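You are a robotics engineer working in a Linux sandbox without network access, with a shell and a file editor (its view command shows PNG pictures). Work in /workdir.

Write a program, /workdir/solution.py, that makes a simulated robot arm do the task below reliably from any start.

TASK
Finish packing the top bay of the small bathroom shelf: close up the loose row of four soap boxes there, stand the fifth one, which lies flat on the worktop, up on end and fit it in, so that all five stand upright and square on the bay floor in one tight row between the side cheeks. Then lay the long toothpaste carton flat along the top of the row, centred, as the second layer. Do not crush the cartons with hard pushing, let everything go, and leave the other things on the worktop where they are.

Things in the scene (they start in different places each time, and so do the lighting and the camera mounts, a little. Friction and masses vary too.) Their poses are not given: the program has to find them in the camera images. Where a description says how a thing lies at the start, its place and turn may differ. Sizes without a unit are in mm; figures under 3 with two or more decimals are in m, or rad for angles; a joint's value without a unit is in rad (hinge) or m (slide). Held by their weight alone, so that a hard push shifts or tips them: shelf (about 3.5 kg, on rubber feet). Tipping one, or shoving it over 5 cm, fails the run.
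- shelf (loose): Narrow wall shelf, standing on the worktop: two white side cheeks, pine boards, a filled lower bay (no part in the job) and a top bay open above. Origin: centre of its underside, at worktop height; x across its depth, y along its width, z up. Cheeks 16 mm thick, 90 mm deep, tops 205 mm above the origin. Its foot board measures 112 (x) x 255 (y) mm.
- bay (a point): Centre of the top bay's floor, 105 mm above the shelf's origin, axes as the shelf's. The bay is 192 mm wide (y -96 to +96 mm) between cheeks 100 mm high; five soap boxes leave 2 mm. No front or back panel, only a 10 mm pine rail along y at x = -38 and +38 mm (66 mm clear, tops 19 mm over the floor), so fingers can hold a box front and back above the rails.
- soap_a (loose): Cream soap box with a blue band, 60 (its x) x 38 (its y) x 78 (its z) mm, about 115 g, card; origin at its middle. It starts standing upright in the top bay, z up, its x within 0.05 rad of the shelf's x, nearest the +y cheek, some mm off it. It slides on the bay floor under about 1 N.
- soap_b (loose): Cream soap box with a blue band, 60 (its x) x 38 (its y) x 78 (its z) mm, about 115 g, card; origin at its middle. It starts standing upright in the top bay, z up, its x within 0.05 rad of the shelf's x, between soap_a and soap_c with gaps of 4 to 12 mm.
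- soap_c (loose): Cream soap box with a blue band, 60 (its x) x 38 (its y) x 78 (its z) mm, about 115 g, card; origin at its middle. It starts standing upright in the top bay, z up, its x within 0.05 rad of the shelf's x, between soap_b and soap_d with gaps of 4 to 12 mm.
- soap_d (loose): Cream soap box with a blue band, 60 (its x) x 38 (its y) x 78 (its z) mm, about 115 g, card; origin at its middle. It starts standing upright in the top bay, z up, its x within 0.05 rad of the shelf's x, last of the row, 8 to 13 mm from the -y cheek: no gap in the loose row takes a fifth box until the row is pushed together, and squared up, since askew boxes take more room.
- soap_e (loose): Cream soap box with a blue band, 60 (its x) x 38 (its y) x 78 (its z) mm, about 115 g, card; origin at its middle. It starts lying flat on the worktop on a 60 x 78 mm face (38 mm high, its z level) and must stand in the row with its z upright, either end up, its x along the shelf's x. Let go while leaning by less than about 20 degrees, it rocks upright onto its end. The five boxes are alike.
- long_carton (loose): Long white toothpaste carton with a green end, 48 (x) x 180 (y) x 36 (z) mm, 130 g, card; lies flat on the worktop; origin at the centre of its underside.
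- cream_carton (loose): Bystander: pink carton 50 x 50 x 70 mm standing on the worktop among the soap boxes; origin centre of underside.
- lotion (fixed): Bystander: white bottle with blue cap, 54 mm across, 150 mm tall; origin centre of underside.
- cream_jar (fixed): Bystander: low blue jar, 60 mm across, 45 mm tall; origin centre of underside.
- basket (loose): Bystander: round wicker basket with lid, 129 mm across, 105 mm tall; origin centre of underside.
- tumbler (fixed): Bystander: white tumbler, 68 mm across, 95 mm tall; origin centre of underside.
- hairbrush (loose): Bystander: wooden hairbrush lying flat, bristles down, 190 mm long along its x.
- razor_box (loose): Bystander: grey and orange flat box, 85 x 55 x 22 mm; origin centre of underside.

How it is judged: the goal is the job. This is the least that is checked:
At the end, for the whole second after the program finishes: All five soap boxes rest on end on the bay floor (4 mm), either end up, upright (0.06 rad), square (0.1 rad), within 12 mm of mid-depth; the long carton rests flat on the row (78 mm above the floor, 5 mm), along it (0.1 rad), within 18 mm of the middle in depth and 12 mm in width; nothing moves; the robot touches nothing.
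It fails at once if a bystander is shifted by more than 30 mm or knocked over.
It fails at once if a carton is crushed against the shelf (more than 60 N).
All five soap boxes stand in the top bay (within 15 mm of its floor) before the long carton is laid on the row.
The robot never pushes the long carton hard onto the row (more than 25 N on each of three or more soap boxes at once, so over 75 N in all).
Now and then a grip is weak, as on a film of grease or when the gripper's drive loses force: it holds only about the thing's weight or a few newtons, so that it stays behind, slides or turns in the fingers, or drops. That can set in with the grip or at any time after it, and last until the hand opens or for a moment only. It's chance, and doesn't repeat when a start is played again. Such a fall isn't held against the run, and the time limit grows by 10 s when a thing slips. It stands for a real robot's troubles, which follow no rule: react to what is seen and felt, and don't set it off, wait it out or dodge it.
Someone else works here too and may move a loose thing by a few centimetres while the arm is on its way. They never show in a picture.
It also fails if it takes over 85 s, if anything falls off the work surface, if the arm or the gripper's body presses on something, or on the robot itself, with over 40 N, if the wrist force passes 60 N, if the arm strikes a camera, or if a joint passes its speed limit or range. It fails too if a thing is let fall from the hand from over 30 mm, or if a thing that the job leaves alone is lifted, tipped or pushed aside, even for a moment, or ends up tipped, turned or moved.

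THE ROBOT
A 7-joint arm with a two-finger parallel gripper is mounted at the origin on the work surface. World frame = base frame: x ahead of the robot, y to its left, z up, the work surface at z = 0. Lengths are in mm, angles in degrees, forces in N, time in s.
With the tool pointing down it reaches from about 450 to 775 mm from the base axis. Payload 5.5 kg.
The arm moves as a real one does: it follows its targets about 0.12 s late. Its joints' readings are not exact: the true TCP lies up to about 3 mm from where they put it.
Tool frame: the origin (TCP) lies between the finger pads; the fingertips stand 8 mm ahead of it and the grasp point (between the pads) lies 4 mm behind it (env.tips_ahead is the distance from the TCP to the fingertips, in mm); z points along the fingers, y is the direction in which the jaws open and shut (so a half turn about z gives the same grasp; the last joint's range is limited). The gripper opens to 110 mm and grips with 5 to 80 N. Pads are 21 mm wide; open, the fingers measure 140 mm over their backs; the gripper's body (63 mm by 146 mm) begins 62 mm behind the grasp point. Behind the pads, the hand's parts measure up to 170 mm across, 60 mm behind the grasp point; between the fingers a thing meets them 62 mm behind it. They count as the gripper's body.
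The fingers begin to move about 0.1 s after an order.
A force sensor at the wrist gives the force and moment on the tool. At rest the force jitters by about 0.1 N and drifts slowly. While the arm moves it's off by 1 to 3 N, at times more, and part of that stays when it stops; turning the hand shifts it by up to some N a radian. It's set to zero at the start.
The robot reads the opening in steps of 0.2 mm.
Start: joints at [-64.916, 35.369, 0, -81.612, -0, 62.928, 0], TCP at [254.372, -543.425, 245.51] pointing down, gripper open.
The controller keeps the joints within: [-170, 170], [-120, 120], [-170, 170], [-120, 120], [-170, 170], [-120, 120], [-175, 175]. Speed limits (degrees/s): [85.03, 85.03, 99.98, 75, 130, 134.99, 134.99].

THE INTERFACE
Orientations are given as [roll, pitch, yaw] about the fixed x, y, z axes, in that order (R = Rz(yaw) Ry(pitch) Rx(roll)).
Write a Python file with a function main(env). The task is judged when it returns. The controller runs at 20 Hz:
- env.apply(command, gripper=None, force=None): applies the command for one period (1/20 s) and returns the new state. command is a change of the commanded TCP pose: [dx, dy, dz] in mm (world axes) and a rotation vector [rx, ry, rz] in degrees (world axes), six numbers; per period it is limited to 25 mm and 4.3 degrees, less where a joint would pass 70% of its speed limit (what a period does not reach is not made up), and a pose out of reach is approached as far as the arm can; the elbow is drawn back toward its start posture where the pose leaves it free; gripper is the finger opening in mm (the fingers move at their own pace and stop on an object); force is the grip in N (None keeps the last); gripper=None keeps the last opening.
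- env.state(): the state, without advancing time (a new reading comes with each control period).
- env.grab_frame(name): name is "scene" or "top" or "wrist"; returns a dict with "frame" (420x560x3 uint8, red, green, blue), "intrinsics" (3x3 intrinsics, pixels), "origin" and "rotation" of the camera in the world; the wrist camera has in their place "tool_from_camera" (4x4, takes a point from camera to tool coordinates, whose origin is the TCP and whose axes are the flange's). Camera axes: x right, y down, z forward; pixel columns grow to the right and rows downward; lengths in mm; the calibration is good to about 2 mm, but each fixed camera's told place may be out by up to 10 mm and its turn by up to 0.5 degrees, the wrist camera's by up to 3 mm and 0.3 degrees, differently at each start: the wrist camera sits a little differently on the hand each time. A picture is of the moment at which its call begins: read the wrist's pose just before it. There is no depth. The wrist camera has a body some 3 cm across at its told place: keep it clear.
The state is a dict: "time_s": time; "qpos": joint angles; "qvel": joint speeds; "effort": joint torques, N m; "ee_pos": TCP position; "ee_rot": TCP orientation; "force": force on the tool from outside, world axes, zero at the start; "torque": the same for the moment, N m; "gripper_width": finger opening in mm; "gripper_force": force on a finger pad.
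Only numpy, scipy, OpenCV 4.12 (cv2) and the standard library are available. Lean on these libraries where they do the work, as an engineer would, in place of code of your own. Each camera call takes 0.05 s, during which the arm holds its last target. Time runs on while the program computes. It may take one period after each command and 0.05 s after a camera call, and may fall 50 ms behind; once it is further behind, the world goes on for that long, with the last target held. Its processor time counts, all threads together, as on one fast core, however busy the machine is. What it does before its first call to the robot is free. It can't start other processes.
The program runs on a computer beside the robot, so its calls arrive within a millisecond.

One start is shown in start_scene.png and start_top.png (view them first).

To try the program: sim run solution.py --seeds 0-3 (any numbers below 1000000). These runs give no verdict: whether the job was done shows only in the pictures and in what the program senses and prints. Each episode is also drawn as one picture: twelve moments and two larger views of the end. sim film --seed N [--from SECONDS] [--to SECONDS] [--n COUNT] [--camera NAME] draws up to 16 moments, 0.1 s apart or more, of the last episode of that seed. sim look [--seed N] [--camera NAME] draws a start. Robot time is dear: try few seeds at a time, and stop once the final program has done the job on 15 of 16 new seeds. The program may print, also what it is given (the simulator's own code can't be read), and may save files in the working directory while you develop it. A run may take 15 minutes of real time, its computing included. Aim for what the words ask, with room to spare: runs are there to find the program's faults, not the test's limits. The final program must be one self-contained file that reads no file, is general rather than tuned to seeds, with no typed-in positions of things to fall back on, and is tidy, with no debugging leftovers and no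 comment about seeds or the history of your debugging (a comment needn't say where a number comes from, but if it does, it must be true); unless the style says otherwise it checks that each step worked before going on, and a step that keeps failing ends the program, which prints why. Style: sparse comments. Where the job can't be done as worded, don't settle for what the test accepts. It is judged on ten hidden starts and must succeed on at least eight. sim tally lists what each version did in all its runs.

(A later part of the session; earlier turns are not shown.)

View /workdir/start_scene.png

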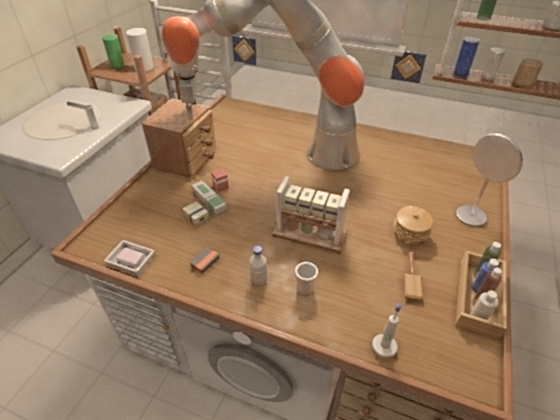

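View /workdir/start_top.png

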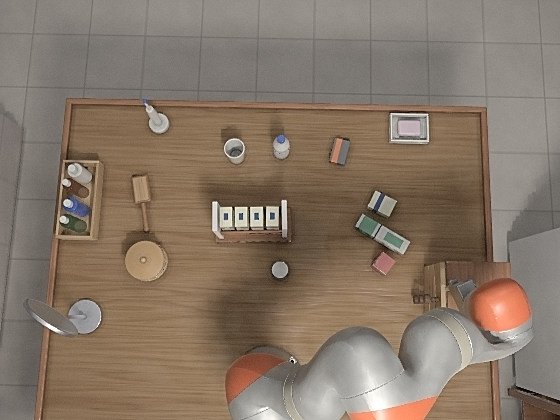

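```bash
cd /workdir; sleep 2; cat -n solution.py | sed -n 521,1150p | cut -c4- | head -c 29500; awk 'length>115{print FILENAME": "FNR": "length}' solution.py
```

```text
     1	"""Pack the top bay of the shelf: close the row, add the fifth soap box, lay the carton on top.
     2	
     3	A pose is (x, y, z, yaw, tilt) in mm and degrees: z axis down, turned by yaw about the vertical,
     4	then tilted about its own y. Boxes use the tool's axes: sizes are (length, gripped width, height).
     5	The shelf's x runs along the row, towards the cheek at which the gap is made.
     6	"""
     7	from collections import namedtuple
     8	from functools import cached_property
     9	from itertools import product
    10	
    11	import cv2
    12	import numpy as np
    13	from scipy.ndimage import uniform_filter1d
    14	from scipy.optimize import least_squares
    15	from scipy.spatial.transform import Rotation
    16	
    17	cv2.setNumThreads(1)
    18	
    19	SOAP_FLAT, SOAP_SIDE, SOAP_END = (78, 60, 38), (78, 38, 60), (38, 60, 78)
    20	SOAP = (SOAP_FLAT, SOAP_SIDE, SOAP_END)
    21	CARTON = (180, 48, 36)
    22	ROW_OUTLINE = (226, 68, 183)
    23	PINK_HEIGHT, JAR_HEIGHT, RAZOR_HEIGHT = 70, 45, 22
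    24	CREAM_HUE = 0.05
    25	FLOOR, ROW_TOP, CHEEK_TOP, BAY_HALF = 105, 183, 205, 96
    26	PITCH = SOAP_END[0]
    27	CLOSED_ROW = -BAY_HALF + PITCH * (np.arange(4) + 0.5)
    28	SLOT = BAY_HALF - PITCH / 2 - 1
    29	CORNERS = np.array(list(product((-0.5, 0.5), repeat=3)))
    30	
    31	Box = namedtuple("Box", "size pose")
    32	
    33	
    34	class Failure(Exception):
    35	    """The job cannot go on."""
    36	
    37	
    38	class Setback(Exception):
    39	    """A step went wrong and may be tried again."""
    40	
    41	
    42	# ---------------------------------------------------------------- geometry
    43	
    44	def rotation(pose):
    45	    yaw, tilt = np.radians(np.moveaxis(np.asarray(pose, float)[..., 3:], -1, 0))
    46	    c, s, ct, st = np.cos(yaw), np.sin(yaw), np.cos(tilt), np.sin(tilt)
    47	    rows = [c * ct, s, c * st, s * ct, -c, s * st, st, 0 * c, -ct]
    48	    return np.stack(rows, -1).reshape(*yaw.shape, 3, 3)
    49	
    50	
    51	def to_world(pose, points):
    52	    return np.asarray(points, float) @ rotation(pose).T + pose[:3]
    53	
    54	
    55	def to_local(pose, points):
    56	    return (np.asarray(points, float) - pose[:3]) @ rotation(pose)
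    57	
    58	
    59	def moved(pose, x=0.0, y=0.0, z=0.0, tilt=0.0):
    60	    """The pose shifted along its own axes, then tilted."""
    61	    return np.r_[to_world(pose, (x, y, z)), pose[3], pose[4] + tilt]
    62	
    63	
    64	def raised(pose, height):
    65	    return pose + np.array([0, 0, height, 0, 0])
    66	
    67	
    68	def wrap(angle, period=360):
    69	    return (angle + period / 2) % period - period / 2
    70	
    71	
    72	def corners(box):
    73	    return to_world(box.pose, CORNERS * box.size)
    74	
    75	
    76	def outside(box, points):
    77	    """Horizontal distance of points from a resting box."""
    78	    excess = np.abs(to_local(box.pose, points))[..., :2] - np.array(box.size[:2]) / 2
    79	    return np.linalg.norm(np.maximum(excess, 0), axis=-1)
    80	
    81	
    82	def cheeks(shelf):
    83	    return [Box((16, 90, 100), moved(shelf, x=side * (BAY_HALF + 8), z=-155)) for side in (-1, 1)]
    84	
    85	
    86	def in_row(shelf, x):
    87	    return Box(SOAP_END, moved(shelf, x=x, z=-(FLOOR + ROW_TOP) / 2))
    88	
    89	
    90	def shelf_outline(shelf):
    91	    return Box((255, 112, CHEEK_TOP), raised(shelf, CHEEK_TOP / 2))
    92	
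    93	
    94	def shelf_parts(shelf):
    95	    """The foot board and the upright part."""
    96	    return [Box((255, 112, 24), raised(shelf, 12)), Box((224, 90, CHEEK_TOP), raised(shelf, CHEEK_TOP / 2))]
    97	
    98	
    99	class Grid:
   100	    """A raster on a horizontal plane: columns along x, rows along y."""
   101	
   102	    def __init__(self, low, high, cell):
   103	        self.low, self.cell = np.array(low, float), cell
   104	        self.size = tuple(int(n) for n in (np.array(high) - self.low) / cell + 1)
   105	
   106	    def index(self, points):
   107	        ij = np.rint((points[..., :2] - self.low) / self.cell).astype(int)
   108	        return np.clip(ij[..., 1], 0, self.size[1] - 1), np.clip(ij[..., 0], 0, self.size[0] - 1)
   109	
   110	    def points(self, z=0.0):
   111	        x, y = np.meshgrid(*(self.low[k] + self.cell * np.arange(self.size[k]) for k in (0, 1)))
   112	        return np.dstack([x, y, np.full_like(x, z)])
   113	
   114	
   115	def disc(radius):
   116	    return cv2.getStructuringElement(cv2.MORPH_ELLIPSE, (2 * int(radius) + 1,) * 2)
   117	
   118	
   119	WORKTOP = Grid((0, -750), (1000, 750), 5)
   120	REACHABLE = Grid((200, -560), (880, 580), 4)
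   121	
   122	
   123	# ---------------------------------------------------------------- vision
   124	
   125	class View:
   126	    """A calibrated picture with its colour classes; `blockers` are boxes that hide part of it."""
   127	
   128	    def __init__(self, frame, intrinsics, axes, eye, blockers=()):
   129	        self.eye, self.blockers = eye, list(blockers)
   130	        self.matrix = intrinsics @ axes.T
   131	        self.focal = intrinsics[0, 0]
   132	        self.image = cv2.GaussianBlur(frame.astype(np.float32), (0, 0), 0.8)
   133	        red, self.light, blue = cv2.split(cv2.log(self.image + 8))
   134	        self.red, self.hue = red - self.light, 2 * self.light - red - blue
   135	        red_sample, hue_sample = self.red[::4, ::4], self.hue[::4, ::4]
   136	        wood = (red_sample > 0.15) & (red_sample < 0.4)
   137	        self.wood_red, self.wood_hue = np.median(red_sample[wood]), np.median(hue_sample[wood])
   138	        wood_light = np.median(self.light[::4, ::4][wood])
   139	        self.pale = np.clip((self.wood_red - 0.11 - self.red) / 0.05, -1, 1)
   140	        self.green = (self.red < -0.06) & (self.hue > 0.2)
   141	        self.blue = (blue - red > 0.12) & (self.hue < 0.1)
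   142	        self.pink = (self.hue < self.wood_hue - 0.1) & (self.red > 0.2) & (blue - red > -0.62)
   143	        self.orange = (self.red > self.wood_red + 0.09) & (blue - red < -0.5) & (red > wood_light + self.wood_red)
   144	
   145	    def project(self, points):
   146	        ray = (points - self.eye) @ self.matrix.T
   147	        return ray[..., :2] / np.maximum(ray[..., 2:], 1e-3)
   148	
   149	    def on_plane(self, pixels, z):
   150	        ray = np.c_[pixels, np.ones(len(pixels))] @ np.linalg.inv(self.matrix).T
   151	        return self.eye + ray * (z - self.eye[2]) / ray[:, 2:]
   152	
   153	    def silhouette(self, boxes, grow=0):
   154	        mask = np.zeros(self.pale.shape, np.uint8)
   155	        for box in boxes:
   156	            pixels = np.clip(self.project(corners(box)), -5000, 5000)
   157	            cv2.fillConvexPoly(mask, cv2.convexHull(np.rint(pixels).astype(np.int32)), 1)
   158	        return cv2.dilate(mask, disc(grow)) > 0
   159	
   160	    def rectify(self, image, grid, z):
   161	        plane = np.c_[[grid.cell, 0, 0], [0, grid.cell, 0], np.r_[grid.low, z] - self.eye]
   162	        return cv2.warpPerspective(image.astype(np.float32), self.matrix @ plane, grid.size,
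   163	                                   flags=cv2.INTER_LINEAR | cv2.WARP_INVERSE_MAP)
   164	
   165	    def sample(self, image, pixels):
   166	        return cv2.remap(image, pixels.astype(np.float32), None, cv2.INTER_LINEAR,
   167	                         borderMode=cv2.BORDER_REPLICATE)
   168	
   169	    def sees(self, points, others=()):
   170	        pixels = self.project(points)
   171	        seen = np.all((pixels > 3) & (pixels < np.array(self.pale.shape[::-1]) - 4), axis=-1)
   172	        for size, pose in self.blockers + list(others):
   173	            eye = to_local(pose, self.eye)
   174	            ray = to_local(pose, points) - eye + 1e-9
   175	            a, b = ((sign * np.array(size) / 2 - eye) / ray for sign in (-1, 1))
   176	            seen &= np.minimum(a, b).max(-1) > np.minimum(np.maximum(a, b).min(-1), 0.99)
   177	        return seen
   178	
   179	    def not_wood(self):
   180	        return ((self.red < 0.55 * self.wood_red) | (self.red > self.wood_red + 0.11)
   181	                | (np.abs(self.hue - self.wood_hue) > 0.08))
   182	
   183	    @cached_property
   184	    def edges(self):
   185	        dx, dy = (np.int16(125 * cv2.Sobel(self.light, -1, *order)) for order in ((1, 0), (0, 1)))
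   186	        return cv2.Canny(dx, dy, 50, 90, L2gradient=True) > 0
   187	
   188	    def cluttered(self):
   189	        """All but the open worktop; wooden things are told from it by their outlines."""
   190	        bare = cv2.erode(np.uint8(~(self.not_wood() | self.edges)), disc(3))
   191	        _, labels, stats, _ = cv2.connectedComponentsWithStats(bare, connectivity=4)
   192	        area = np.r_[0, stats[1:, cv2.CC_STAT_AREA]]
   193	        return 1 - cv2.dilate(np.uint8(area > 0.15 * area.max())[labels], disc(3))
   194	
   195	
   196	def edge_samples(segments):
   197	    """Points along segments, clear of their ends, and a second point for each one's direction."""
   198	    pairs = []
   199	    for a, b in np.asarray(segments, float):
   200	        length = np.linalg.norm(b - a)
   201	        along = np.linspace(3, length - 3, max(3, int(length / 3)))[:, None]
   202	        pairs.append([a + (b - a) * (along + ahead) / length for ahead in (0, 1)])
   203	    return np.concatenate(pairs, axis=1)
   204	
   205	
   206	def visible_edges(box, eye, top_only=False):
   207	    half, eye = np.array(box.size) / 2, to_local(box.pose, eye)
   208	    segments = []
   209	    for a, b in product(CORNERS * box.size, repeat=2):
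   210	        shared = a == b
   211	        if shared.sum() != 2 or a.sum() > b.sum() or (top_only and max(a[2], b[2]) > 0):
   212	            continue
   213	        facing = (eye * np.sign(a) - half)[shared]
   214	        # A face seen almost edge-on blurs its two edges into one.
   215	        if facing.max() > 0.06 * np.linalg.norm(eye):
   216	            segments.append((a, b))
   217	    return edge_samples(segments)
   218	
   219	
   220	def fit_edges(view, model, spread, reach=5.0, others=()):
   221	    """Fit model(change) -> edge samples to the picture; returns the change and the share matched."""
   222	    spread = np.array(spread, float)
   223	    change = np.zeros(len(spread))
   224	    for span in (reach, reach / 2, 1.5, 1.0):
   225	        points, ahead = model(change)
   226	        seen = view.sees(points, others)
   227	        if seen.sum() < 12:
   228	            return change, 0.0
   229	        pixels = view.project(points[seen])
   230	        along = view.project(ahead[seen]) - pixels
   231	        along /= np.linalg.norm(along, axis=1, keepdims=True)
   232	        normal = along[:, ::-1] * (1, -1)
   233	        width = max(2.0, span * view.focal / np.linalg.norm(points.mean(0) - view.eye))
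   234	        steps = np.arange(-np.ceil(width) - 1.5, np.ceil(width) + 1.6, 0.5)
   235	        lines = pixels[:, None] + steps[:, None] * normal[:, None]
   236	        profile = sum(view.sample(view.image, lines + k * along[:, None]) for k in (-2, 0, 2)) / 3
   237	        slope = np.linalg.norm(profile[:, 2:] - profile[:, :-2], axis=2)
   238	        peak = (slope[:, 1:-1] >= slope[:, 2:]) & (slope[:, 1:-1] > slope[:, :-2])
   239	        merit = peak * np.sqrt(slope[:, 1:-1]) * np.exp(-0.5 * (steps[2:-2] / width) ** 2)
   240	        rows, best = np.arange(len(pixels)), merit.argmax(1)
   241	        left, mid, right = (slope[rows, best + k] for k in range(3))
   242	        found = peak[rows, best] & (mid > 6)
   243	        offset = steps[best + 2] + 0.25 * (right - left) / np.maximum(2 * mid - left - right, 1e-3)
   244	        target = pixels + offset[:, None] * normal
   245	        weight = found * np.sqrt(np.minimum(mid / 30, 1))
   246	
   247	        def misses(x):
   248	            return np.sum((view.project(model(x)[0][seen]) - target) * normal, axis=1)
   249	
   250	        change = least_squares(lambda x: np.r_[weight * misses(x), x / spread], change,
   251	                               loss="soft_l1" if span > 2 else "cauchy", f_scale=0.7,
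   252	                               ftol=1e-3, xtol=1e-3, max_nfev=12).x
   253	    return change, float(np.mean(found & (np.abs(misses(change)) < 1.5)))
   254	
   255	
   256	def fit_resting(view, box, others=()):
   257	    samples = visible_edges(box, view.eye)
   258	
   259	    def pose(d):
   260	        return box.pose + (d[0], d[1], 0, d[2], 0)
   261	
   262	    change, match = fit_edges(view, lambda d: to_world(pose(d), samples), (20, 20, 20), 5, others)
   263	    return Box(box.size, pose(change)), match
   264	
   265	
   266	def fit_held(view, tool, size, hold, others=()):
   267	    """Refine (x, z, tilt) of a box between the pads; y and yaw are left only a little play."""
   268	    def pose(d):
   269	        return moved(tool, x=hold[0] + d[0], y=d[3], z=hold[1] + d[1], tilt=hold[2] + d[2]) + (0, 0, 0, d[4], 0)
   270	
   271	    samples = visible_edges(Box(size, pose(np.zeros(5))), view.eye)
   272	    change, match = fit_edges(view, lambda d: to_world(pose(d), samples), (10, 10, 10, 0.5, 0.3), 3, others)
   273	    return hold + change[:3], match
   274	
   275	
   276	def top_faces(view, size, support, grid, count, by_outline=False):
   277	    """The best places and turns for a box's top face, by its paleness or its outline, with scores."""
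   278	    z = support + size[2]
   279	    image = np.exp(-cv2.distanceTransform(np.uint8(~view.edges), cv2.DIST_L2, 3) / 3) if by_outline else view.pale
   280	    flat = view.rectify(image * ~view.silhouette(view.blockers), grid, z)
   281	    radius = grid.cell * int((np.hypot(*size[:2]) / 2 + 10) / grid.cell)
   282	    kernel_points = Grid([-radius] * 2, [radius] * 2, grid.cell).points()
   283	    yaws = np.arange(0, 180, 5 if size[0] > 100 or by_outline else 10)
   284	    scores = []
   285	    for yaw in yaws:
   286	        excess = np.max(np.abs(to_local(np.r_[0, 0, 0, yaw, 0], kernel_points))[..., :2] - np.array(size[:2]) / 2, -1)
   287	        inner, rim, ring = excess <= 0, np.abs(excess) <= grid.cell / 2, (excess > 2) & (excess < 10)
   288	        kernel = rim / rim.sum() if by_outline else (inner / inner.sum() - ring / ring.sum()) / 2
   289	        scores.append(cv2.filter2D(flat, -1, np.float32(kernel)))
   290	    score, turn = np.max(scores, axis=0), np.argmax(scores, axis=0)
   291	    rows, cols = np.nonzero((score == cv2.dilate(score, disc(20 / grid.cell))) & (score > 0.35))
   292	    found = [(score[r, c], Box(size, np.r_[grid.low + grid.cell * np.array([c, r]),
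   293	                                           z - size[2] / 2, yaws[turn[r, c]], 0]))
   294	             for r, c in zip(rows, cols)]
   295	    return sorted(found, key=lambda item: -item[0])[:count]
   296	
   297	
   298	def colours_fit(view, box):
   299	    lid = Box((box.size[0] - 6, box.size[1] - 6, 0), moved(box.pose, z=-box.size[2] / 2))
   300	    face = view.silhouette([lid]) & ~view.silhouette(view.blockers)
   301	    if face.sum() < 50 or view.pale[face].mean() < 0.4:
   302	        return False
   303	    if box.size == CARTON:
   304	        return view.green[face].mean() > 0.12
   305	    return view.green[face].mean() < 0.03 and np.percentile(view.hue[face], 65) > CREAM_HUE
   306	
   307	
   308	def survey(view, sizes, shelf):
   309	    """Rough pose of a carton on the worktop, from the top camera."""
   310	    found = [item for size in sizes for item in top_faces(view, size, 0, REACHABLE, 12)]
   311	    for _, box in sorted(found, key=lambda item: -item[0]):
   312	        if outside(shelf_outline(shelf), box.pose[:3]) > 5 and colours_fit(view, box):
   313	            return box
   314	    return None
   315	
   316	
   317	def locate(view, sizes, near, radius, support=0, avoid=()):
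   318	    """Exact pose of a resting carton around a point, from the wrist camera."""
   319	    reach = radius + max(sizes[0]) / 2 + 10
   320	    grid = Grid(near[:2] - reach, near[:2] + reach, 2.5)
   321	    best, best_merit = None, 0
   322	    for size in sizes:
   323	        for score, box in top_faces(view, size, support, grid, 2):
   324	            if any(outside(other, box.pose[:3]) == 0 for other in avoid):
   325	                continue
   326	            box, match = fit_resting(view, box)
   327	            if match > 0.55 and score + match > best_merit and colours_fit(view, box):
   328	                best, best_merit = box, score + match
   329	    return best
   330	
   331	
   332	def locate_perched(view, sizes, shelf):
   333	    """Pose of a carton that has come to rest on the row, on a cheek or part way into the gap."""
   334	    grid = Grid(shelf[:2] - 200, shelf[:2] + 200, 2.5)
   335	    seen = labels(view)
   336	    offsets = to_local(shelf, seen)[:, None, :2] - np.c_[CLOSED_ROW, np.zeros(4)]
   337	    row_labels = seen[np.linalg.norm(offsets, axis=2).min(axis=1) < 4]
   338	    guesses = [box for size in sizes
   339	               for support in (ROW_TOP, CHEEK_TOP - 5) + ((125, 145, 165) if size == SOAP_END else ())
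   340	               for _, box in top_faces(view, size, support, grid, 2, by_outline=True)]
   341	    if SOAP_FLAT in sizes:
   342	        guesses += [Box(SOAP_FLAT, moved(shelf, x=x, z=-z, tilt=tilt))
   343	                    for x in (70, 82, 94) for tilt, z in ((12, 218), (26, 214), (40, 208), (55, 200))]
   344	    best, best_merit = None, 0
   345	    for box in guesses:
   346	        for reach in (7, 4):
   347	            samples = visible_edges(box, view.eye, top_only=corners(box)[:, 2].min() < 150)
   348	            change, match = fit_edges(view, lambda d: to_world(box.pose + d, samples), (20, 20, 10, 20, 8), reach)
   349	            box = Box(box.size, box.pose + change)
   350	        merit = match ** 3 * np.sqrt(samples.shape[1])
   351	        resting = (FLOOR + 6 if box.size == SOAP_END else 145) < corners(box)[:, 2].min() < CHEEK_TOP + 8
   352	        # The row's own seams can pass for a box, but a real one would hide the labels under it.
   353	        if (match > 0.72 and merit > best_merit and resting and outside(shelf_outline(shelf), box.pose[:3]) == 0
   354	                and view.sees(row_labels, [box]).all() and colours_fit(view, box)):
   355	            best, best_merit = box, merit
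   356	    if best and best.size == SOAP_FLAT and abs(best.pose[4]) > 45:
   357	        return Box(SOAP_END, moved(best.pose, tilt=-90 * np.sign(best.pose[4])))
   358	    return best
   359	
   360	
   361	def labels(view):
   362	    """Centres of the blue labels on pale faces, taken to lie at the height of the row's top."""
   363	    count, blobs, stats, centres = cv2.connectedComponentsWithStats(np.uint8(view.blue))
   364	    hidden = view.silhouette(view.blockers)
   365	    found = []
   366	    for k in range(1, count):
   367	        x, y, w, h, area = stats[k]
   368	        if area < 6:
   369	            continue
   370	        centre = view.on_plane(centres[k:k + 1], ROW_TOP + 1)[0]
   371	        square = view.project(centre + 10 * np.array([(0, 0, 0), (1, 0, 0), (0, 1, 0)]))
   372	        area_mm = area * 100 / abs(np.linalg.det(square[1:] - square[0]))
   373	        angles = np.radians(np.arange(0, 360, 30))
   374	        ring = centre + 16 * np.c_[np.cos(angles), np.sin(angles), 0 * angles]
   375	        pixels = view.project(ring)[None]
   376	        cream = (view.sample(view.pale, pixels) > 0) & (view.sample(view.hue, pixels) > CREAM_HUE - 0.02)
   377	        whole = min(x, y) > 0 and not hidden[y:y + h, x:x + w][blobs[y:y + h, x:x + w] == k].any()
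   378	        if 100 < area_mm < 450 and whole and cream.mean() > 0.7:
   379	            found.append(centre)
   380	    return np.array(found).reshape(-1, 3)
   381	
   382	
   383	def survey_shelf(view):
   384	    """Rough pose of the shelf from the top camera, with the gap's end to the robot's right."""
   385	    for _, row in top_faces(view, ROW_OUTLINE, 0, REACHABLE, 4):
   386	        if colours_fit(view, row) and view.blue[view.silhouette([row])].any():
   387	            return np.r_[row.pose[:2], 0, 270 + wrap(row.pose[3] - 270, 180), 0]
   388	    raise Failure("the top camera does not show the row of soap boxes")
   389	
   390	
   391	def locate_shelf(view, prior):
   392	    """Shelf pose (or None) and the places of the labels along its row, from the wrist camera."""
   393	    points = labels(view)
   394	    points = points[np.all(np.abs(to_local(prior, points)[:, :2]) < (150, 60), axis=1)]
   395	    if len(points) < 3:
   396	        return fit_shelf(view, prior), []
   397	    shelf = prior.copy()
   398	    shelf[3] -= np.degrees(np.arctan(np.polyfit(*to_local(prior, points).T[:2], 1)[0]))
   399	    shelf = moved(shelf, y=np.median(to_local(shelf, points)[:, 1]))
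   400	    places = to_local(shelf, points)[:, 0]
   401	
   402	    # Slide along the row until the cheeks' outer edges part white from wood.
   403	    shifts = np.arange(places.max() - 81, places.min() + 81)
   404	    if not len(shifts):
   405	        return fit_shelf(view, prior), []
   406	    rim = np.array([(side, y) for side in (-1, 1) for y in np.linspace(-38, 38, 12)])
   407	    sides = []
   408	    for out in (BAY_HALF + 12, BAY_HALF + 20):
   409	        local = np.c_[rim[:, 0] * out, rim[:, 1], np.full(len(rim), -CHEEK_TOP)]
   410	        sides.append(to_world(shelf, local + shifts[:, None, None] * (1, 0, 0)))
   411	    inner, outer = (view.sample(view.light, view.project(p)) + 0.3 * view.sample(view.pale, view.project(p))
   412	                    for p in sides)
   413	    contrast = np.sum((inner - outer) * (view.sees(sides[0]) & view.sees(sides[1])), axis=1)
   414	    shelf = moved(shelf, x=shifts[uniform_filter1d(contrast, 7).argmax()])
   415	
   416	    shelf = fit_shelf(view, shelf)
   417	    return shelf, [] if shelf is None else np.sort(to_local(shelf, points)[:, 0])
   418	
   419	
   420	def fit_shelf(view, shelf):
   421	    samples = np.concatenate([to_local(shelf, to_world(c.pose, visible_edges(c, view.eye, True)))
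   422	                              for c in cheeks(shelf)], axis=1)
   423	
   424	    def pose(d):
   425	        return shelf + (d[0], d[1], 0, d[2], 0)
   426	
   427	    change, match = fit_edges(view, lambda d: to_world(pose(d), samples), (10, 10, 5))
   428	    return pose(change) if match > 0.5 else None
   429	
   430	
   431	def hand_blockers(tool, opening):
   432	    fingers = [Box((24, 18, 76), moved(tool, y=side * (opening / 2 + 7.5), z=-28.5)) for side in (-1, 1)]
   433	    return fingers + [Box((44, 170, 10), moved(tool, z=-71))]
   434	
   435	
   436	def camera_error(view, tool, opening):
   437	    """How far the open fingers appear from where they are, in tool axes."""
   438	    segments = []
   439	    for side in (-1, 1):
   440	        y = side * opening / 2
   441	        segments += [((-10.5, y, 8), (10.5, y, 8)), ((-10.5, y, 8), (-10.5, y + side * 15, 8))]
   442	    samples = edge_samples(segments)
   443	    change, match = fit_edges(view, lambda d: to_world(tool, samples + d), (5, 5, 5), 4)
   444	    return change if match > 0.7 else np.zeros(3)
   445	
   446	
   447	def carve_heights(top, scene, shelf, soap, carton):
   448	    """Upper bound on the height of things, from their silhouettes in the two fixed cameras."""
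   449	    def in_both(masks, z):
   450	        return np.all([view.rectify(mask, WORKTOP, z) > 0.5 for view, mask in zip((top, scene), masks)], axis=0)
   451	
   452	    clutter = cv2.dilate(top.cluttered(), disc(1)), cv2.dilate(scene.cluttered(), disc(5))
   453	    blue = [cv2.dilate(np.uint8(view.blue), disc(5)) for view in (top, scene)]
   454	    heights, caps = np.zeros((2, *WORKTOP.size[::-1]), np.float32)
   455	    solid = heights == 0
   456	    for z in range(10, 220, 15):
   457	        solid &= in_both(clutter, z)
   458	        heights[solid] = z + 10
   459	        caps[in_both(blue, z)] = z + 10
   460	
   461	    # Two silhouettes overrate a low thing that has a tall one behind it; the known ones are cut to size.
   462	    def footprint(colour, areas, reach, z):
   463	        colour = cv2.morphologyEx(np.uint8(colour), cv2.MORPH_OPEN, np.ones((3, 3)))
   464	        _, blobs, stats, _ = cv2.connectedComponentsWithStats(colour)
   465	        area = stats[:, cv2.CC_STAT_AREA]
   466	        mask = np.uint8((area > areas[0]) & (area < areas[1]))[blobs]
   467	        return top.rectify(cv2.dilate(mask, disc(reach)), WORKTOP, z) > 0.5
   468	
   469	    cells = WORKTOP.points()
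   470	    limit = np.full_like(heights, 220)
   471	    for region, height in ((outside(soap, cells) < 30, 0),
   472	                           (outside(shelf_outline(shelf), cells) < 10, 24),
   473	                           (footprint(top.orange, (70, 260), 14, RAZOR_HEIGHT), RAZOR_HEIGHT + 4),
   474	                           (outside(carton, cells) < 22, CARTON[2] + 4),
   475	                           (footprint(top.pink, (150, 600), 6, PINK_HEIGHT), PINK_HEIGHT)):
   476	        limit[region] = height
   477	    heights = cv2.morphologyEx(np.minimum(heights, limit), cv2.MORPH_OPEN, np.ones((3, 3)))
   478	    # The white bottle can vanish in the worktop's glare; its blue cap does not.
   479	    caps *= (caps > 120) & (caps < 200) & (outside(shelf_outline(shelf), cells) > 0)
   480	    return np.maximum(heights, cv2.dilate(caps, disc(3)))
   481	
   482	
   483	# ---------------------------------------------------------------- arm
   484	
   485	SHOULDER, UPPER_ARM, FOREARM, WRIST_TO_TCP = 360, 420, 400, 275.5
   486	JOINT_SPEED = 0.56 * np.array([85, 85, 100, 75, 130, 135, 135])
   487	TRAVEL_SPEED, CARRY_SPEED, TURN_SPEED = 430, 330, 78
   488	PERIOD = 0.05
   489	GRIP, LIGHT_GRIP = 20, 8
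   490	
   491	
   492	def joints(poses):
   493	    """Joint angles with the elbow upright, which is the posture the controller tends to."""
   494	    axes = rotation(poses)
   495	    x, y, z = np.moveaxis(poses[..., :3] - WRIST_TO_TCP * axes[..., 2], -1, 0)
   496	    r, z = np.hypot(x, y), z - SHOULDER
   497	    cosine = (r ** 2 + z ** 2 - UPPER_ARM ** 2 - FOREARM ** 2) / (2 * UPPER_ARM * FOREARM)
   498	    q1, bend = np.arctan2(y, x), np.arccos(np.clip(cosine, -1, 1))
   499	    q2 = np.arctan2(r, z) - np.arctan2(FOREARM * np.sin(bend), UPPER_ARM + FOREARM * np.cos(bend))
   500	    forearm = Rotation.from_euler("ZY", np.c_[q1.ravel(), (q2 + bend).ravel()]).as_matrix()
   501	    wrist = np.swapaxes(forearm.reshape(axes.shape), -1, -2) @ axes
   502	    q5, q6 = np.arctan2(wrist[..., 1, 2], wrist[..., 0, 2]), np.arccos(wrist[..., 2, 2])
   503	    q7 = np.arctan2(wrist[..., 2, 1], -wrist[..., 2, 0])
   504	    return np.degrees(np.stack([q1, q2, 0 * q1, -bend, q5, q6, q7], -1))
   505	
   506	
   507	def comfortable(poses):
   508	    q = joints(poses)
   509	    return np.all((q > (-160, -110, -1, -119, -130, 14, -155)) & (q < (160, 110, 1, -22, 130, 105, 155)), -1)
   510	
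   511	
   512	def move_time(a, b, speed=TRAVEL_SPEED):
   513	    joint = np.max(np.abs(joints(a) - joints(b)) / JOINT_SPEED, axis=-1)
   514	    return np.max([joint, np.linalg.norm((a - b)[..., :3], axis=-1) / speed,
   515	                   np.linalg.norm((a - b)[..., 3:], axis=-1) / TURN_SPEED], axis=0)
   516	
   517	
   518	def ring(radius, z):
   519	    angles = np.radians(np.arange(0, 360, 45))
   520	    return np.c_[radius * np.cos(angles), radius * np.sin(angles), np.full(8, z)]
```

```text
521	
522	
523	HAND = np.vstack([list(product((-32, 0, 32), np.linspace(-85, 85, 7), (-64, -130))),
524	                  list(product((-98, -62), (-18, 18), (-110, -150))),
525	                  ring(55, -150), ring(55, -195), ring(85, -240), ring(85, -290), ring(70, -345)])
526	
527	
528	def finger_points(opening):
529	    sides = [side * (opening / 2 + depth) for side in (-1, 1) for depth in (0, 7.5, 15)]
530	    return np.array(list(product((-10.5, 0, 10.5), sides, (8, -28))))
531	
532	
533	def swept_points(poses, extra):
534	    """World points of the hand, the forearm's underside and `extra` tool points, for each pose."""
535	    axes = rotation(poses)
536	    points = np.vstack([HAND, extra]) @ np.swapaxes(axes, -1, -2) + poses[:, None, :3]
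537	    q = np.radians(joints(poses))
538	    slope = q[:, 1] - q[:, 3]
539	    back = -np.c_[np.sin(slope) * np.cos(q[:, 0]), np.sin(slope) * np.sin(q[:, 0]), np.cos(slope)]
540	    wrist = poses[:, :3] - WRIST_TO_TCP * axes[..., 2] - (0, 0, 100)
541	    return np.concatenate([points, wrist[:, None] + back[:, None] * np.array([[90], [170]])], axis=1)
542	
543	
544	class Arm:
545	    def __init__(self, env):
546	        self.env, self.state = env, env.state()
547	        self.opening, self.grip, self.held_width = 110, GRIP, None
548	        self.camera_error = np.zeros(3)
549	        self.pose = np.array([0, 0, 0, 180 + self.state["qpos"][0] - self.state["qpos"][6], 0])
550	        self.resync()
551	
552	    def measured(self):
553	        axes = Rotation.from_euler("xyz", self.state["ee_rot"], degrees=True).as_matrix()
554	        yaw, tilt = np.degrees(np.arctan2((axes[0, 1], axes[2, 0]), (-axes[1, 1], -axes[2, 2])))
555	        return np.r_[self.state["ee_pos"], self.pose[3] + wrap(yaw - self.pose[3]), tilt], axes
556	
557	    def resync(self):
558	        self.pose, self.axes = self.measured()
559	
560	    def step(self, pose):
561	        axes = rotation(pose)
562	        turn = Rotation.from_matrix(axes @ self.axes.T).as_rotvec(degrees=True)
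563	        self.state = self.env.apply(np.r_[pose[:3] - self.pose[:3], turn], self.opening, self.grip)
564	        self.pose, self.axes = np.array(pose), axes
565	        if self.held_width and self.state["gripper_width"] < self.held_width - 6:
566	            self.held_width = None
567	            raise Setback("the carton left the fingers")
568	
569	    def wait(self, periods):
570	        for _ in range(periods):
571	            self.step(self.pose)
572	
573	    def follow(self, waypoints, speed=TRAVEL_SPEED, settle=True):
574	        path = [self.pose[None]]
575	        for goal in waypoints:
576	            start = path[-1][-1]
577	            path.append(np.linspace(start, goal, 2 + int(np.abs(goal - start).max() / 8))[1:])
578	        path = np.vstack(path)
579	        q = joints(path)
580	        if np.abs(np.diff(q, axis=0)).max() > 60 or q[:, 3].max() > -5 or q[:, 3].min() < -122:
581	            raise Failure(f"the way to {np.round(path[-1])} is out of the arm's range")
582	        times = np.r_[0, np.cumsum(move_time(path[1:], path[:-1], speed) + 1e-6)]
583	        half = 3 if times[-1] > 0.6 else 2 if times[-1] > 0.15 else 1
584	        ticks = PERIOD * np.arange(1 - half, np.ceil(times[-1] / PERIOD) + half + 1)
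585	        poses = np.transpose([np.interp(ticks, times, column) for column in path.T])
586	        force_limit = np.linalg.norm(self.state["force"]) + 20
587	        for pose in uniform_filter1d(poses, 2 * half + 1, axis=0, mode="nearest"):
588	            self.step(pose)
589	            if np.linalg.norm(self.state["force"]) > force_limit:
590	                self.step(raised(self.measured()[0], 3))
591	                raise Setback("the hand bumped into something")
592	        if settle:
593	            self.settle()
594	
595	    def move(self, goal, speed=TRAVEL_SPEED, settle=True):
596	        self.follow([goal], speed, settle)
597	
598	    def settle(self):
599	        goal = self.pose
600	        for tick in range(24):
601	            self.step(self.pose)
602	            if np.abs(self.measured()[0] - goal).max() < 0.4:
603	                return
604	            if tick == 7:
605	                # The controller drops what a period does not reach, so command the remainder.
606	                self.resync()
607	                for pose in np.linspace(self.pose, goal, 12):
608	                    self.step(pose)
609	        raise Setback("the arm does not reach its target")
610	
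611	    def resting_force(self):
612	        readings = []
613	        for _ in range(3):
614	            self.wait(1)
615	            readings.append(self.state["force"])
616	        return np.mean(readings[1:], axis=0)
617	
618	    def feel(self, direction, legs, limit, zero=None):
619	        """Advance by legs of (distance, speed) until the force against the motion passes `limit`."""
620	        zero = self.resting_force() if zero is None else zero
621	        steps = [np.full(n, distance / n) for distance, speed in legs
622	                 for n in [int(np.ceil(distance / speed / PERIOD))] if n > 0]
623	        for length in np.concatenate(steps + [np.zeros(3)]):
624	            self.step(self.pose + np.r_[length * direction, 0, 0])
625	            if (zero - self.state["force"]) @ direction > limit:
626	                lag = (self.pose[:3] - self.state["ee_pos"]) @ direction
627	                self.step(self.pose - np.r_[lag * direction, 0, 0])
628	                return True
629	        return False
630	
631	    def wait_for_fingers(self):
632	        self.wait(3)
633	        for _ in range(20):
634	            before = self.state["gripper_width"]
635	            self.wait(1)
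636	            if abs(self.state["gripper_width"] - before) < 0.7:
637	                return
638	
639	    def close_on(self, width):
640	        self.grip = GRIP
641	        for self.opening in np.arange(min(self.opening, width + 12), width - 6, -2.0):
642	            self.wait(1)
643	        self.opening = width - 25
644	        self.wait_for_fingers()
645	        if abs(self.state["gripper_width"] - width) > 4:
646	            raise Setback(f"the fingers closed to {self.state['gripper_width']:.0f} mm, not {width} mm")
647	        self.held_width = width
648	
649	    def release(self, opening):
650	        self.held_width, self.opening = None, opening
651	        self.wait_for_fingers()
652	
653	    def fixed_view(self, name):
654	        shot = self.env.grab_frame(name)
655	        axes = Rotation.from_euler("xyz", shot["rotation"], degrees=True).as_matrix()
656	        return View(shot["frame"], shot["intrinsics"], axes, np.array(shot["origin"]))
657	
658	    def wrist_view(self):
659	        self.state = self.env.state()
660	        tool, axes = self.measured()
661	        shot = self.env.grab_frame("wrist")
662	        mount = np.array(shot["tool_from_camera"])
663	        view = View(shot["frame"], shot["intrinsics"], axes @ mount[:3, :3],
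664	                    tool[:3] + axes @ (mount[:3, 3] - self.camera_error),
665	                    hand_blockers(tool, self.state["gripper_width"]))
666	        return view, tool
667	
668	    def calibrate_camera(self):
669	        view, tool = self.wrist_view()
670	        view.blockers = []
671	        self.camera_error = camera_error(view, tool, self.state["gripper_width"])
672	
673	
674	# ---------------------------------------------------------------- the job
675	
676	DOWN = np.array([0, 0, -1.0])
677	GRASP_BEHIND_TCP = 4
678	LEAST_LEAN, MOST_TILT = 8, 76
679	CAMERA_TILT, CAMERA_AHEAD = -18, 36
680	TILTS = (0, 12, -12, 26, -26, 42, -42)
681	
682	Grasp = namedtuple("Grasp", "box pose opening risk")
683	
684	
685	def grasp_pose(box, offset, tilt):
686	    """Tool pose with the pads just under the box's top face, `offset` along it from the middle."""
687	    depth = 20 if box.size[2] > 70 else 15
688	    return moved(moved(box.pose, x=offset, z=depth - box.size[2] / 2, tilt=tilt), z=GRASP_BEHIND_TCP)
689	
690	
691	def hold_of(tool, box):
692	    """How a box sits between the pads: (x, z, tilt) in the tool's frame."""
693	    x, _, z = to_local(tool, box.pose[:3])
694	    return np.array([x, z, box.pose[4] - tool[4]])
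695	
696	
697	def tool_for(poses, hold):
698	    """The tool poses that bring a held box to `poses`."""
699	    tools = np.array(poses, float)
700	    tools[..., 4] -= hold[2]
701	    tools[..., :3] -= rotation(tools) @ (hold[0], 0, hold[1])
702	    return tools
703	
704	
705	def load_points(size, hold):
706	    local = np.array(list(product(np.linspace(-0.5, 0.5, 5), (-0.5, 0.5), (-0.5, 0.5)))) * size
707	    return Rotation.from_euler("y", hold[2], degrees=True).apply(local) + (hold[0], 0, hold[1])
708	
709	
710	def facings(box):
711	    """The box described with each of its half turns that the last joint can match."""
712	    middle = 180 + np.degrees(np.arctan2(box.pose[1], box.pose[0]))
713	    nearest = int(np.rint((middle - box.pose[3]) / 180))
714	    poses = [box.pose * (1, 1, 1, 1, (-1) ** k) + (0, 0, 0, 180 * k, 0) for k in range(nearest - 1, nearest + 2)]
715	    return [Box(box.size, pose) for pose in poses if abs(pose[3] - middle) < 150]
716	
717	
718	def on_worktop(box):
719	    return box.pose[2] < FLOOR
720	
721	
722	def crosswise(box):
723	    return Box((box.size[1], box.size[0], box.size[2]), np.r_[box.pose[:3], box.pose[3] + 90, 0])
724	
725	
726	class Job:
727	    def __init__(self, env):
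728	        self.arm = arm = Arm(env)
729	        self.home = arm.pose.copy()
730	        top, scene = arm.fixed_view("top"), arm.fixed_view("scene")
731	        arm.calibrate_camera()
732	        self.shelf = survey_shelf(top)
733	        self.soap, self.carton = survey(top, [SOAP_FLAT], self.shelf), survey(top, [CARTON], self.shelf)
734	        if self.soap is None or self.carton is None:
735	            raise Failure("the top camera does not show both the loose soap box and the long carton")
736	        self.cells = WORKTOP.points()
737	        self.fixtures = carve_heights(top, scene, self.shelf, self.soap, self.carton)
738	        self.nearby = np.zeros_like(self.fixtures)
739	        self.row_closed = False
740	        self.free_floor = self.load = self.hold = self.target = self.last_held = None
741	
742	    # -- obstacles and travel
743	
744	    def heights(self, margin):
745	        heights = np.maximum(self.fixtures, self.nearby)
746	        for box in filter(None, (*shelf_parts(self.shelf), self.target)):
747	            cells = outside(box, self.cells) < 3
748	            heights[cells] = np.maximum(heights[cells], box.pose[2] + box.size[2] / 2)
749	        return cv2.dilate(heights, disc(margin / WORKTOP.cell))
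750	
751	    def note_neighbours(self, view, box):
752	        """Map what stands around the box now: coarsely for the hand, finely for the fingers."""
753	        clutter = view.not_wood() & ~view.silhouette(view.blockers, 6) & ~view.silhouette([box], 4)
754	        clutter &= ~view.silhouette([shelf_outline(self.shelf)])
755	        clutter = cv2.morphologyEx(np.uint8(clutter), cv2.MORPH_OPEN, disc(3))
756	        pink = cv2.dilate(cv2.morphologyEx(clutter * view.pink, cv2.MORPH_OPEN, disc(5)), disc(5))
757	        self.nearby = np.max([np.float32(height) * (view.rectify(mask, WORKTOP, 0) > 0.5)
758	                              for mask, height in ((clutter, JAR_HEIGHT), (pink, PINK_HEIGHT))], axis=0)
759	        grid = Grid(box.pose[:2] - 130, box.pose[:2] + 130, 1.5)
760	        free = (view.rectify(clutter, grid, 0) < 0.5) & (outside(shelf_outline(self.shelf), grid.points()) > 0)
761	        self.free_floor = grid, grid.cell * cv2.distanceTransform(np.uint8(free), cv2.DIST_L2, 5).clip(0, 100)
762	
763	    def finger_room(self, box, points):
764	        if on_worktop(box):
765	            grid, distance = self.free_floor
766	            return distance[grid.index(points)].min()
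767	        low = points[points[:, 2] < CHEEK_TOP + 4]
768	        return min(outside(cheek, low).min(initial=100) for cheek in cheeks(self.shelf))
769	
770	    def lift_needed(self, poses):
771	        arm = self.arm
772	        extra = finger_points(arm.held_width or arm.opening)
773	        if arm.held_width:
774	            extra = np.vstack([extra, load_points(self.load, self.hold + (0, 8, 0))])
775	        points = swept_points(poses, extra)
776	        return np.max(self.heights(25)[WORKTOP.index(points)] + 20 - points[..., 2], axis=1)
777	
778	    def travel(self, goal):
779	        """Swing to the goal around the base, rising over whatever is in the way."""
780	        start = self.arm.pose
781	        path = np.linspace(start, goal, 40)
782	        radius, bearing = (np.linspace(f(start[1], start[0]), f(goal[1], goal[0]), 40)
783	                           for f in (np.hypot, np.arctan2))
784	        path[:, 0], path[:, 1] = radius * np.cos(bearing), radius * np.sin(bearing)
785	        lift = self.lift_needed(path)
786	        along = np.linspace(0, np.abs((goal - start) * (1, 1, 0, 2, 2)).max(), 40)
787	        needed = np.where(lift > 0, path[:, 2] + lift, 0)
788	        path[:, 2] = np.maximum(path[:, 2], np.max(needed - np.abs(along[:, None] - along), axis=1))
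789	        self.arm.follow([*path, goal], CARRY_SPEED if self.arm.held_width else TRAVEL_SPEED)
790	
791	    def free_places(self, size, hold, tilt, heights):
792	        """Tool poses that set a held box down on open worktop with the given tilt."""
793	        spots = self.cells[::6, ::6].reshape(-1, 3)
794	        radius = np.hypot(spots[:, 0], spots[:, 1])
795	        spots = spots[(radius > 490) & (radius < 700) & (spots[:, 0] > 0.7 * radius)
796	                      & (heights[WORKTOP.index(spots)] == 0) & (outside(shelf_outline(self.shelf), spots) > 110)]
797	        spots, turns = np.repeat(spots, 21, axis=0), np.tile(np.linspace(-150, 150, 21), len(spots))
798	        spots[:, 2] = corners(Box(size, np.r_[0, 0, 0, 0, tilt]))[:, 2].max()
799	        yaws = 180 + np.degrees(np.arctan2(spots[:, 1], spots[:, 0])) + turns
800	        poses = tool_for(np.c_[spots, yaws, np.full(len(yaws), tilt)], hold)
801	        poses = poses[comfortable(poses)]
802	        points = swept_points(poses, np.vstack([finger_points(size[1] + 30), load_points(size, hold)]))
803	        under = heights[WORKTOP.index(points)]
804	        clear = np.all((under == 0) | (points[..., 2] > under + 10), axis=1)
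805	        return poses[clear & (points[:, :len(HAND), 2].min(axis=1) > 18)]
806	
807	    # -- looking
808	
809	    def turn_cost(self, yaw):
810	        return abs(yaw - self.arm.pose[3]) + 0.8 * abs(yaw - self.shelf[3])
811	
812	    def hover(self, box):
813	        """Look straight down on a box."""
814	        self.arm.opening, self.target = 110, box
815	        yaw = min((faced.pose[3] for faced in facings(box)), key=self.turn_cost)
816	        pose = moved(np.r_[box.pose[:2], box.pose[2] + 170, yaw, 0], x=CAMERA_AHEAD, tilt=CAMERA_TILT)
817	        pose[2] += max(self.lift_needed(pose[None])[0], 0)
818	        home = np.r_[600 * pose[:2] / np.hypot(*pose[:2]), pose[2:]]
819	        poses = np.linspace(pose, home, 30)
820	        self.travel(poses[np.argmax(comfortable(poses))])
821	        self.target = None
822	        return self.arm.wrist_view()[0]
823	
824	    def find(self, guess, sizes):
825	        """Find a carton on the worktop: near the guess first, else with the top camera."""
826	        avoid = [shelf_outline(self.shelf)]
827	        for attempt in range(3):
828	            if attempt:
829	                self.travel(self.home)
830	                guess = survey(self.arm.fixed_view("top"), sizes, self.shelf) or guess
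831	            view = self.hover(guess)
832	            box = locate(view, sizes, guess.pose, 150, avoid=avoid)
833	            if box and (np.linalg.norm(box.pose[:2] - guess.pose[:2]) > 45 or box.size != guess.size):
834	                view = self.hover(box)
835	                box = locate(view, sizes, box.pose, 40, avoid=avoid)
836	            if box:
837	                self.note_neighbours(view, box)
838	                return box
839	        raise Failure("the carton is not to be seen lying anywhere it can be picked from")
840	
841	    def look_at_shelf(self, height=300):
842	        """Update the shelf's pose; returns the picture and the places of the labels along the row."""
843	        self.arm.opening = 110
844	        for rise in (0, 0, 30):
845	            self.travel(moved(self.shelf, x=15, z=-height - rise))
846	            view = self.arm.wrist_view()[0]
847	            shelf, places = locate_shelf(view, self.shelf)
848	            if shelf is not None:
849	                shift, self.shelf = np.linalg.norm(shelf[:2] - self.shelf[:2]), shelf
850	                if shift < 25:
851	                    return view, places
852	        raise Failure("the wrist camera does not find the shelf")
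853	
854	    def held(self):
855	        return Box(self.load, moved(self.arm.pose, x=self.hold[0], z=self.hold[1], tilt=self.hold[2]))
856	
857	    def load_bottom(self):
858	        return corners(self.held())[:, 2].min()
859	
860	    def check_hold(self, others=()):
861	        """See how the load sits now. Returns the picture and whether the hold is still a fair one."""
862	        view, tool = self.arm.wrist_view()
863	        hold, match = fit_held(view, tool, self.load, self.hold, others)
864	        change = np.abs(hold - self.hold)
865	        if match < 0.75 or change.max() > 3:
866	            starts = [self.hold + (0, slide, turn) for slide in (0, 8, 16)
867	                      for turn in (0, -10, 10, -25, 25, -45, 45)]
868	            hold, match = max((fit_held(view, tool, self.load, start, others) for start in starts),
869	                              key=lambda fit: fit[1])
870	            change = np.abs(hold - self.hold)
871	        if match > 0.6:
872	            # Depth and tilt are known better from the pick than from this picture, unless they changed.
873	            self.hold = np.where(change > (0, 3, 3 if self.load == CARTON else 1.5), hold, self.hold)
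874	        view.blockers.append(Box(np.array(self.load) + 3, self.held().pose))
875	        return view, match > 0.6 and np.all(change < (8, 8, 6))
876	
877	    # -- picking and setting down
878	
879	    def plan_grasps(self, box, tilt=0.0, offset=0.0):
880	        """Reachable grasps with opening and place chosen to keep the fingers off the neighbours."""
881	        heights = self.heights(20) + 8 if tilt else self.heights(5) + 4
882	        limit = min(box.size[0] / 2 - 19, 30)
883	        places = np.unique(np.clip(offset + np.arange(-30, 31, 5), -limit, limit))
884	        grasps = []
885	        for faced in facings(box):
886	            options = []
887	            for place, spare in product(places, (24, 18, 12, 8)):
888	                pose = grasp_pose(faced, place, tilt)
889	                room = self.finger_room(box, to_world(pose, finger_points(box.size[1] + spare)))
890	                merit = min(room, 12, spare / 2 + 3) - 0.12 * abs(place - offset) + 0.01 * spare
891	                options.append((merit, room, pose, box.size[1] + spare))
892	            _, room, pose, opening = max(options, key=lambda option: option[0])
893	            points = swept_points(pose[None], np.empty((0, 3)))[0]
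894	            at_shelf = (outside(shelf_parts(self.shelf)[1], points) < 6) & (points[:, 2] < CHEEK_TOP + 5)
895	            if room < 1 or at_shelf.any() or not comfortable(np.array([pose, moved(pose, z=-60)])).all():
896	                continue
897	            overlap = np.maximum(heights[WORKTOP.index(points)] - points[:, 2], 0) * on_worktop(box)
898	            grasps.append(Grasp(faced, pose, opening, overlap.mean() + max(0, (5 if tilt else 2.5) - room)))
899	        return grasps
900	
901	    def pick(self, grasp):
902	        arm, box = self.arm, grasp.box
903	        self.target = box
904	        self.travel(moved(grasp.pose, z=-60))
905	        self.target = None
906	        view = arm.wrist_view()[0]
907	        if on_worktop(box):
908	            seen = locate(view, [box.size], box.pose, 25)
909	            change = seen and np.r_[seen.pose[:3] - box.pose[:3], wrap(seen.pose[3] - box.pose[3], 180), 0]
910	            if seen is None or np.abs(change).max() > 4:
911	                raise Setback("the carton is no longer where it was seen")
912	        else:
913	            change = np.zeros(5)
914	        arm.opening = grasp.opening
915	        arm.wait(3)
916	        arm.move(grasp.pose + change, speed=110)
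917	        self.load, self.hold = box.size, hold_of(arm.pose, Box(box.size, box.pose + change))
918	        arm.close_on(box.size[1])
919	        rest = arm.pose
920	        arm.move(raised(rest, 20), speed=150)
921	        if not self.check_hold()[1]:
922	            if on_worktop(box):
923	                self.set_down(arm.pose[2] - rest[2])
924	            raise Setback("the carton slipped as it was lifted")
925	
926	    def set_down(self, height):
927	        """Lower the load onto what is expected `height` below it, let go and withdraw."""
928	        arm = self.arm
929	        arm.grip = LIGHT_GRIP
930	        arm.feel(DOWN, [(height - 5, 45), (10, 8)], 2.5)
931	        self.let_go(55)
932	
933	    def let_go(self, rise):
934	        self.last_held = self.held().pose
935	        self.arm.release(min(self.load[1] + 22, 110))
936	        self.load = None
937	        self.arm.move(raised(self.arm.pose, rise), settle=False)
938	
939	    def put_aside(self):
940	        """Set the load down on the nearest open spot."""
941	        tilt = 0 if self.load == CARTON else 90 * np.rint(self.held().pose[4] / 90)
942	        for margin in (45, 25, 10):
943	            places = self.free_places(self.load, self.hold, tilt, self.heights(margin))
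944	            if len(places):
945	                self.travel(raised(places[move_time(places, self.arm.pose).argmin()], 35))
946	                self.set_down(35)
947	                return
948	        raise Failure("there is no free spot to put the carton down")
949	
950	    def move_clear(self, box):
951	        """Take a hemmed-in box to an open spot by any safe grasp; False if there is none."""
952	        shapes = [box] if box.size == CARTON else [box, crosswise(box)]
953	        for tilt, shape in product(TILTS, shapes):
954	            for grasp in self.plan_grasps(shape, tilt):
955	                if grasp.risk == 0:
956	                    self.pick(grasp)
957	                    self.put_aside()
958	                    return True
959	        return False
960	
961	    def pick_upright(self, box):
962	        """Pick a box straight from above; False if it had to be moved to an open spot instead."""
963	        grasps = self.plan_grasps(box)
964	        if not any(grasp.risk == 0 for grasp in grasps) and self.move_clear(box):
965	            return False
966	        if not grasps:
967	            raise Failure("the carton lies where the hand cannot get at it")
968	        self.pick(min(grasps, key=lambda grasp: 1000 * grasp.risk + self.turn_cost(grasp.pose[3])))
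969	        return True
970	
971	    # -- closing the row
972	
973	    def close_row(self):
974	        arm, stopped = self.arm, False
975	        for _ in range(5):
976	            places = self.look_at_shelf()[1]
977	            if len(places) != 4:
978	                continue
979	            if stopped and np.abs(places - CLOSED_ROW).max() < 4:
980	                self.row_closed = True
981	                return
982	            try:
983	                stopped = self.push_row(places[-1])
984	            except Setback as setback:
985	                print(f"closing the row: {setback}")
986	            arm.release(84)
987	            arm.move(np.r_[arm.pose[:2], CHEEK_TOP + 35, arm.pose[3:]], settle=False)
988	        raise Failure("the row of four does not close up")
989	
990	    def push_row(self, place):
991	        """Grip the last box and slide it along the bay; True if the row stopped at the far cheek."""
992	        arm = self.arm
993	        arm.opening = 84
994	        arm.move(moved(self.shelf, x=place, z=-CHEEK_TOP - 30))
995	        self.expect_last_label(arm.wrist_view()[0], place)
996	        arm.move(moved(self.shelf, x=place, z=-FLOOR - 48), speed=150)
997	        arm.close_on(SOAP_END[1])
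998	        arm.move(raised(arm.pose, 1), settle=False)
999	        return arm.feel(-rotation(self.shelf)[:, 0], [(place - CLOSED_ROW[-1] - 4, 25), (10, 5)], 8)
000	
001	    def expect_last_label(self, view, place):
002	        seen = to_local(self.shelf, labels(view))[:, :2]
003	        seen = seen[np.abs(seen[:, 1]) < 50]
004	        if not len(seen) or np.linalg.norm(seen[seen[:, 0].argmax()] - (place, 0)) > 4.5:
005	            raise Setback("the row is no longer where it was seen")
006	
007	    # -- the fifth box
008	
009	    def plan_stand_up(self, box):
010	        """A grasp and a set-down pose, most of a quarter turn apart, that both clear all else."""
011	        options = [(move_time(self.arm.pose, grasp.pose) + 0.02 * (42 - abs(tilt)),
012	                    -way * min(90 - LEAST_LEAN, MOST_TILT + abs(tilt)), grasp)
013	                   for tilt, way in product(TILTS, (1, -1)) if tilt * way >= 0
014	                   for grasp in self.plan_grasps(box, tilt, -12 * way) if tilt == 0 or grasp.risk == 0]
015	        least = min((grasp.risk for _, _, grasp in options), default=0)
016	        options = sorted((option for option in options if option[2].risk <= least), key=lambda option: option[0])
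017	        best_cost, best = np.inf, (None, None)
018	        for margin, penalty in ((40, 0), (25, 1), (12, 4)):
019	            heights = self.heights(margin)
020	            for cost, turn, grasp in options:
021	                if cost + penalty + 1.5 > best_cost:
022	                    break
023	                places = self.free_places(box.size, hold_of(grasp.pose, grasp.box), turn, heights)
024	                costs = (cost + penalty + move_time(places, grasp.pose)
025	                         + np.linalg.norm(places[:, :2] - self.shelf[:2], axis=1) / 1000
026	                         + np.abs(wrap(places[:, 3] - self.shelf[3], 180)) / 200)
027	                for k in np.argsort(costs)[:20]:
028	                    path = np.linspace(raised(grasp.pose, 60), raised(places[k], 60), 20)
029	                    if costs[k] < best_cost and comfortable(path).all() and np.abs(np.diff(joints(path), axis=0)).max() < 40:
030	                        best_cost, best = costs[k], (grasp, places[k])
031	        return best
032	
033	    def stand_up(self, box):
034	        grasp, place = self.plan_stand_up(box)
035	        if (grasp is None or grasp.risk > 0) and self.move_clear(box):
036	            return self.where_left(box.size)
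037	        if grasp is None:
038	            raise Failure("there is no room to stand the soap box up")
039	        self.pick(grasp)
040	        self.travel(raised(place, 28))
041	        self.set_down(28)
042	        standing = self.where_left(SOAP_END)
043	        return standing if box.size == SOAP_FLAT else Box(SOAP_END, crosswise(standing).pose)
044	
045	    def where_left(self, size):
046	        return Box(size, np.r_[self.last_held[:2], size[2] / 2, self.last_held[3], 0])
047	
048	    def over_shelf(self, x, bottom):
049	        return tool_for(moved(self.shelf, x=x, z=-bottom - self.load[2] / 2), self.hold)
050	
051	    def insert(self):
052	        """Lower the box beside the cheek, feel for the cheek and slide down along it."""
053	        arm, along = self.arm, rotation(self.shelf)[:, 0]
054	        for start in (SLOT, SLOT - 3.5):
055	            arm.grip = GRIP
056	            self.travel(self.over_shelf(start, CHEEK_TOP + 16))
057	            view, fair = self.check_hold()
058	            if not fair:
059	                raise Setback("the soap box slipped on the way")
060	            self.expect_last_label(view, CLOSED_ROW[-1] + 0.5)
061	            arm.move(self.over_shelf(start, CHEEK_TOP + 5), speed=100, settle=False)
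062	            if arm.feel(DOWN, [(10, 15), (8, 25)], 2.5) or not arm.feel(along, [(SLOT + 5.5 - start, 5)], 1.2):
063	                continue
064	            arm.grip = LIGHT_GRIP
065	            arm.move(arm.pose - np.r_[0.5 * along, 0, 0], settle=False)
066	            arm.feel(DOWN, [(16, 25), (42, 45), (22, 30), (12, 9)], 4)
067	            if self.load_bottom() > FLOOR + 6:
068	                self.check_hold([in_row(self.shelf, CLOSED_ROW[-1])])
069	            if self.load_bottom() < FLOOR + 9:
070	                self.let_go(80)
071	                return
072	            self.row_closed = False
073	        raise Setback("the soap box does not go into the gap")
074	
075	    def soap_is_seated(self, height):
076	        view, places = self.look_at_shelf(height)
077	        slot = in_row(self.shelf, SLOT + 0.5)
078	        samples = visible_edges(slot, view.eye, top_only=True)
079	        change, match = fit_edges(view, lambda d: to_world(slot.pose, samples + d), (0.3, 5, 10))
080	        seated = match > 0.65 and abs(change[2]) < 7 and colours_fit(view, slot)
081	        if seated:
082	            self.row_closed = True
083	        elif len(places) == 4 and np.abs(places - CLOSED_ROW).max() > 4:
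084	            self.row_closed = False
085	        return seated
086	
087	    # -- the long carton
088	
089	    def lay_carton(self):
090	        arm = self.arm
091	        self.travel(self.over_shelf(0, CHEEK_TOP + 22))
092	        view, fair = self.solution.py: 286: 118
solution.py: 1029: 125
```

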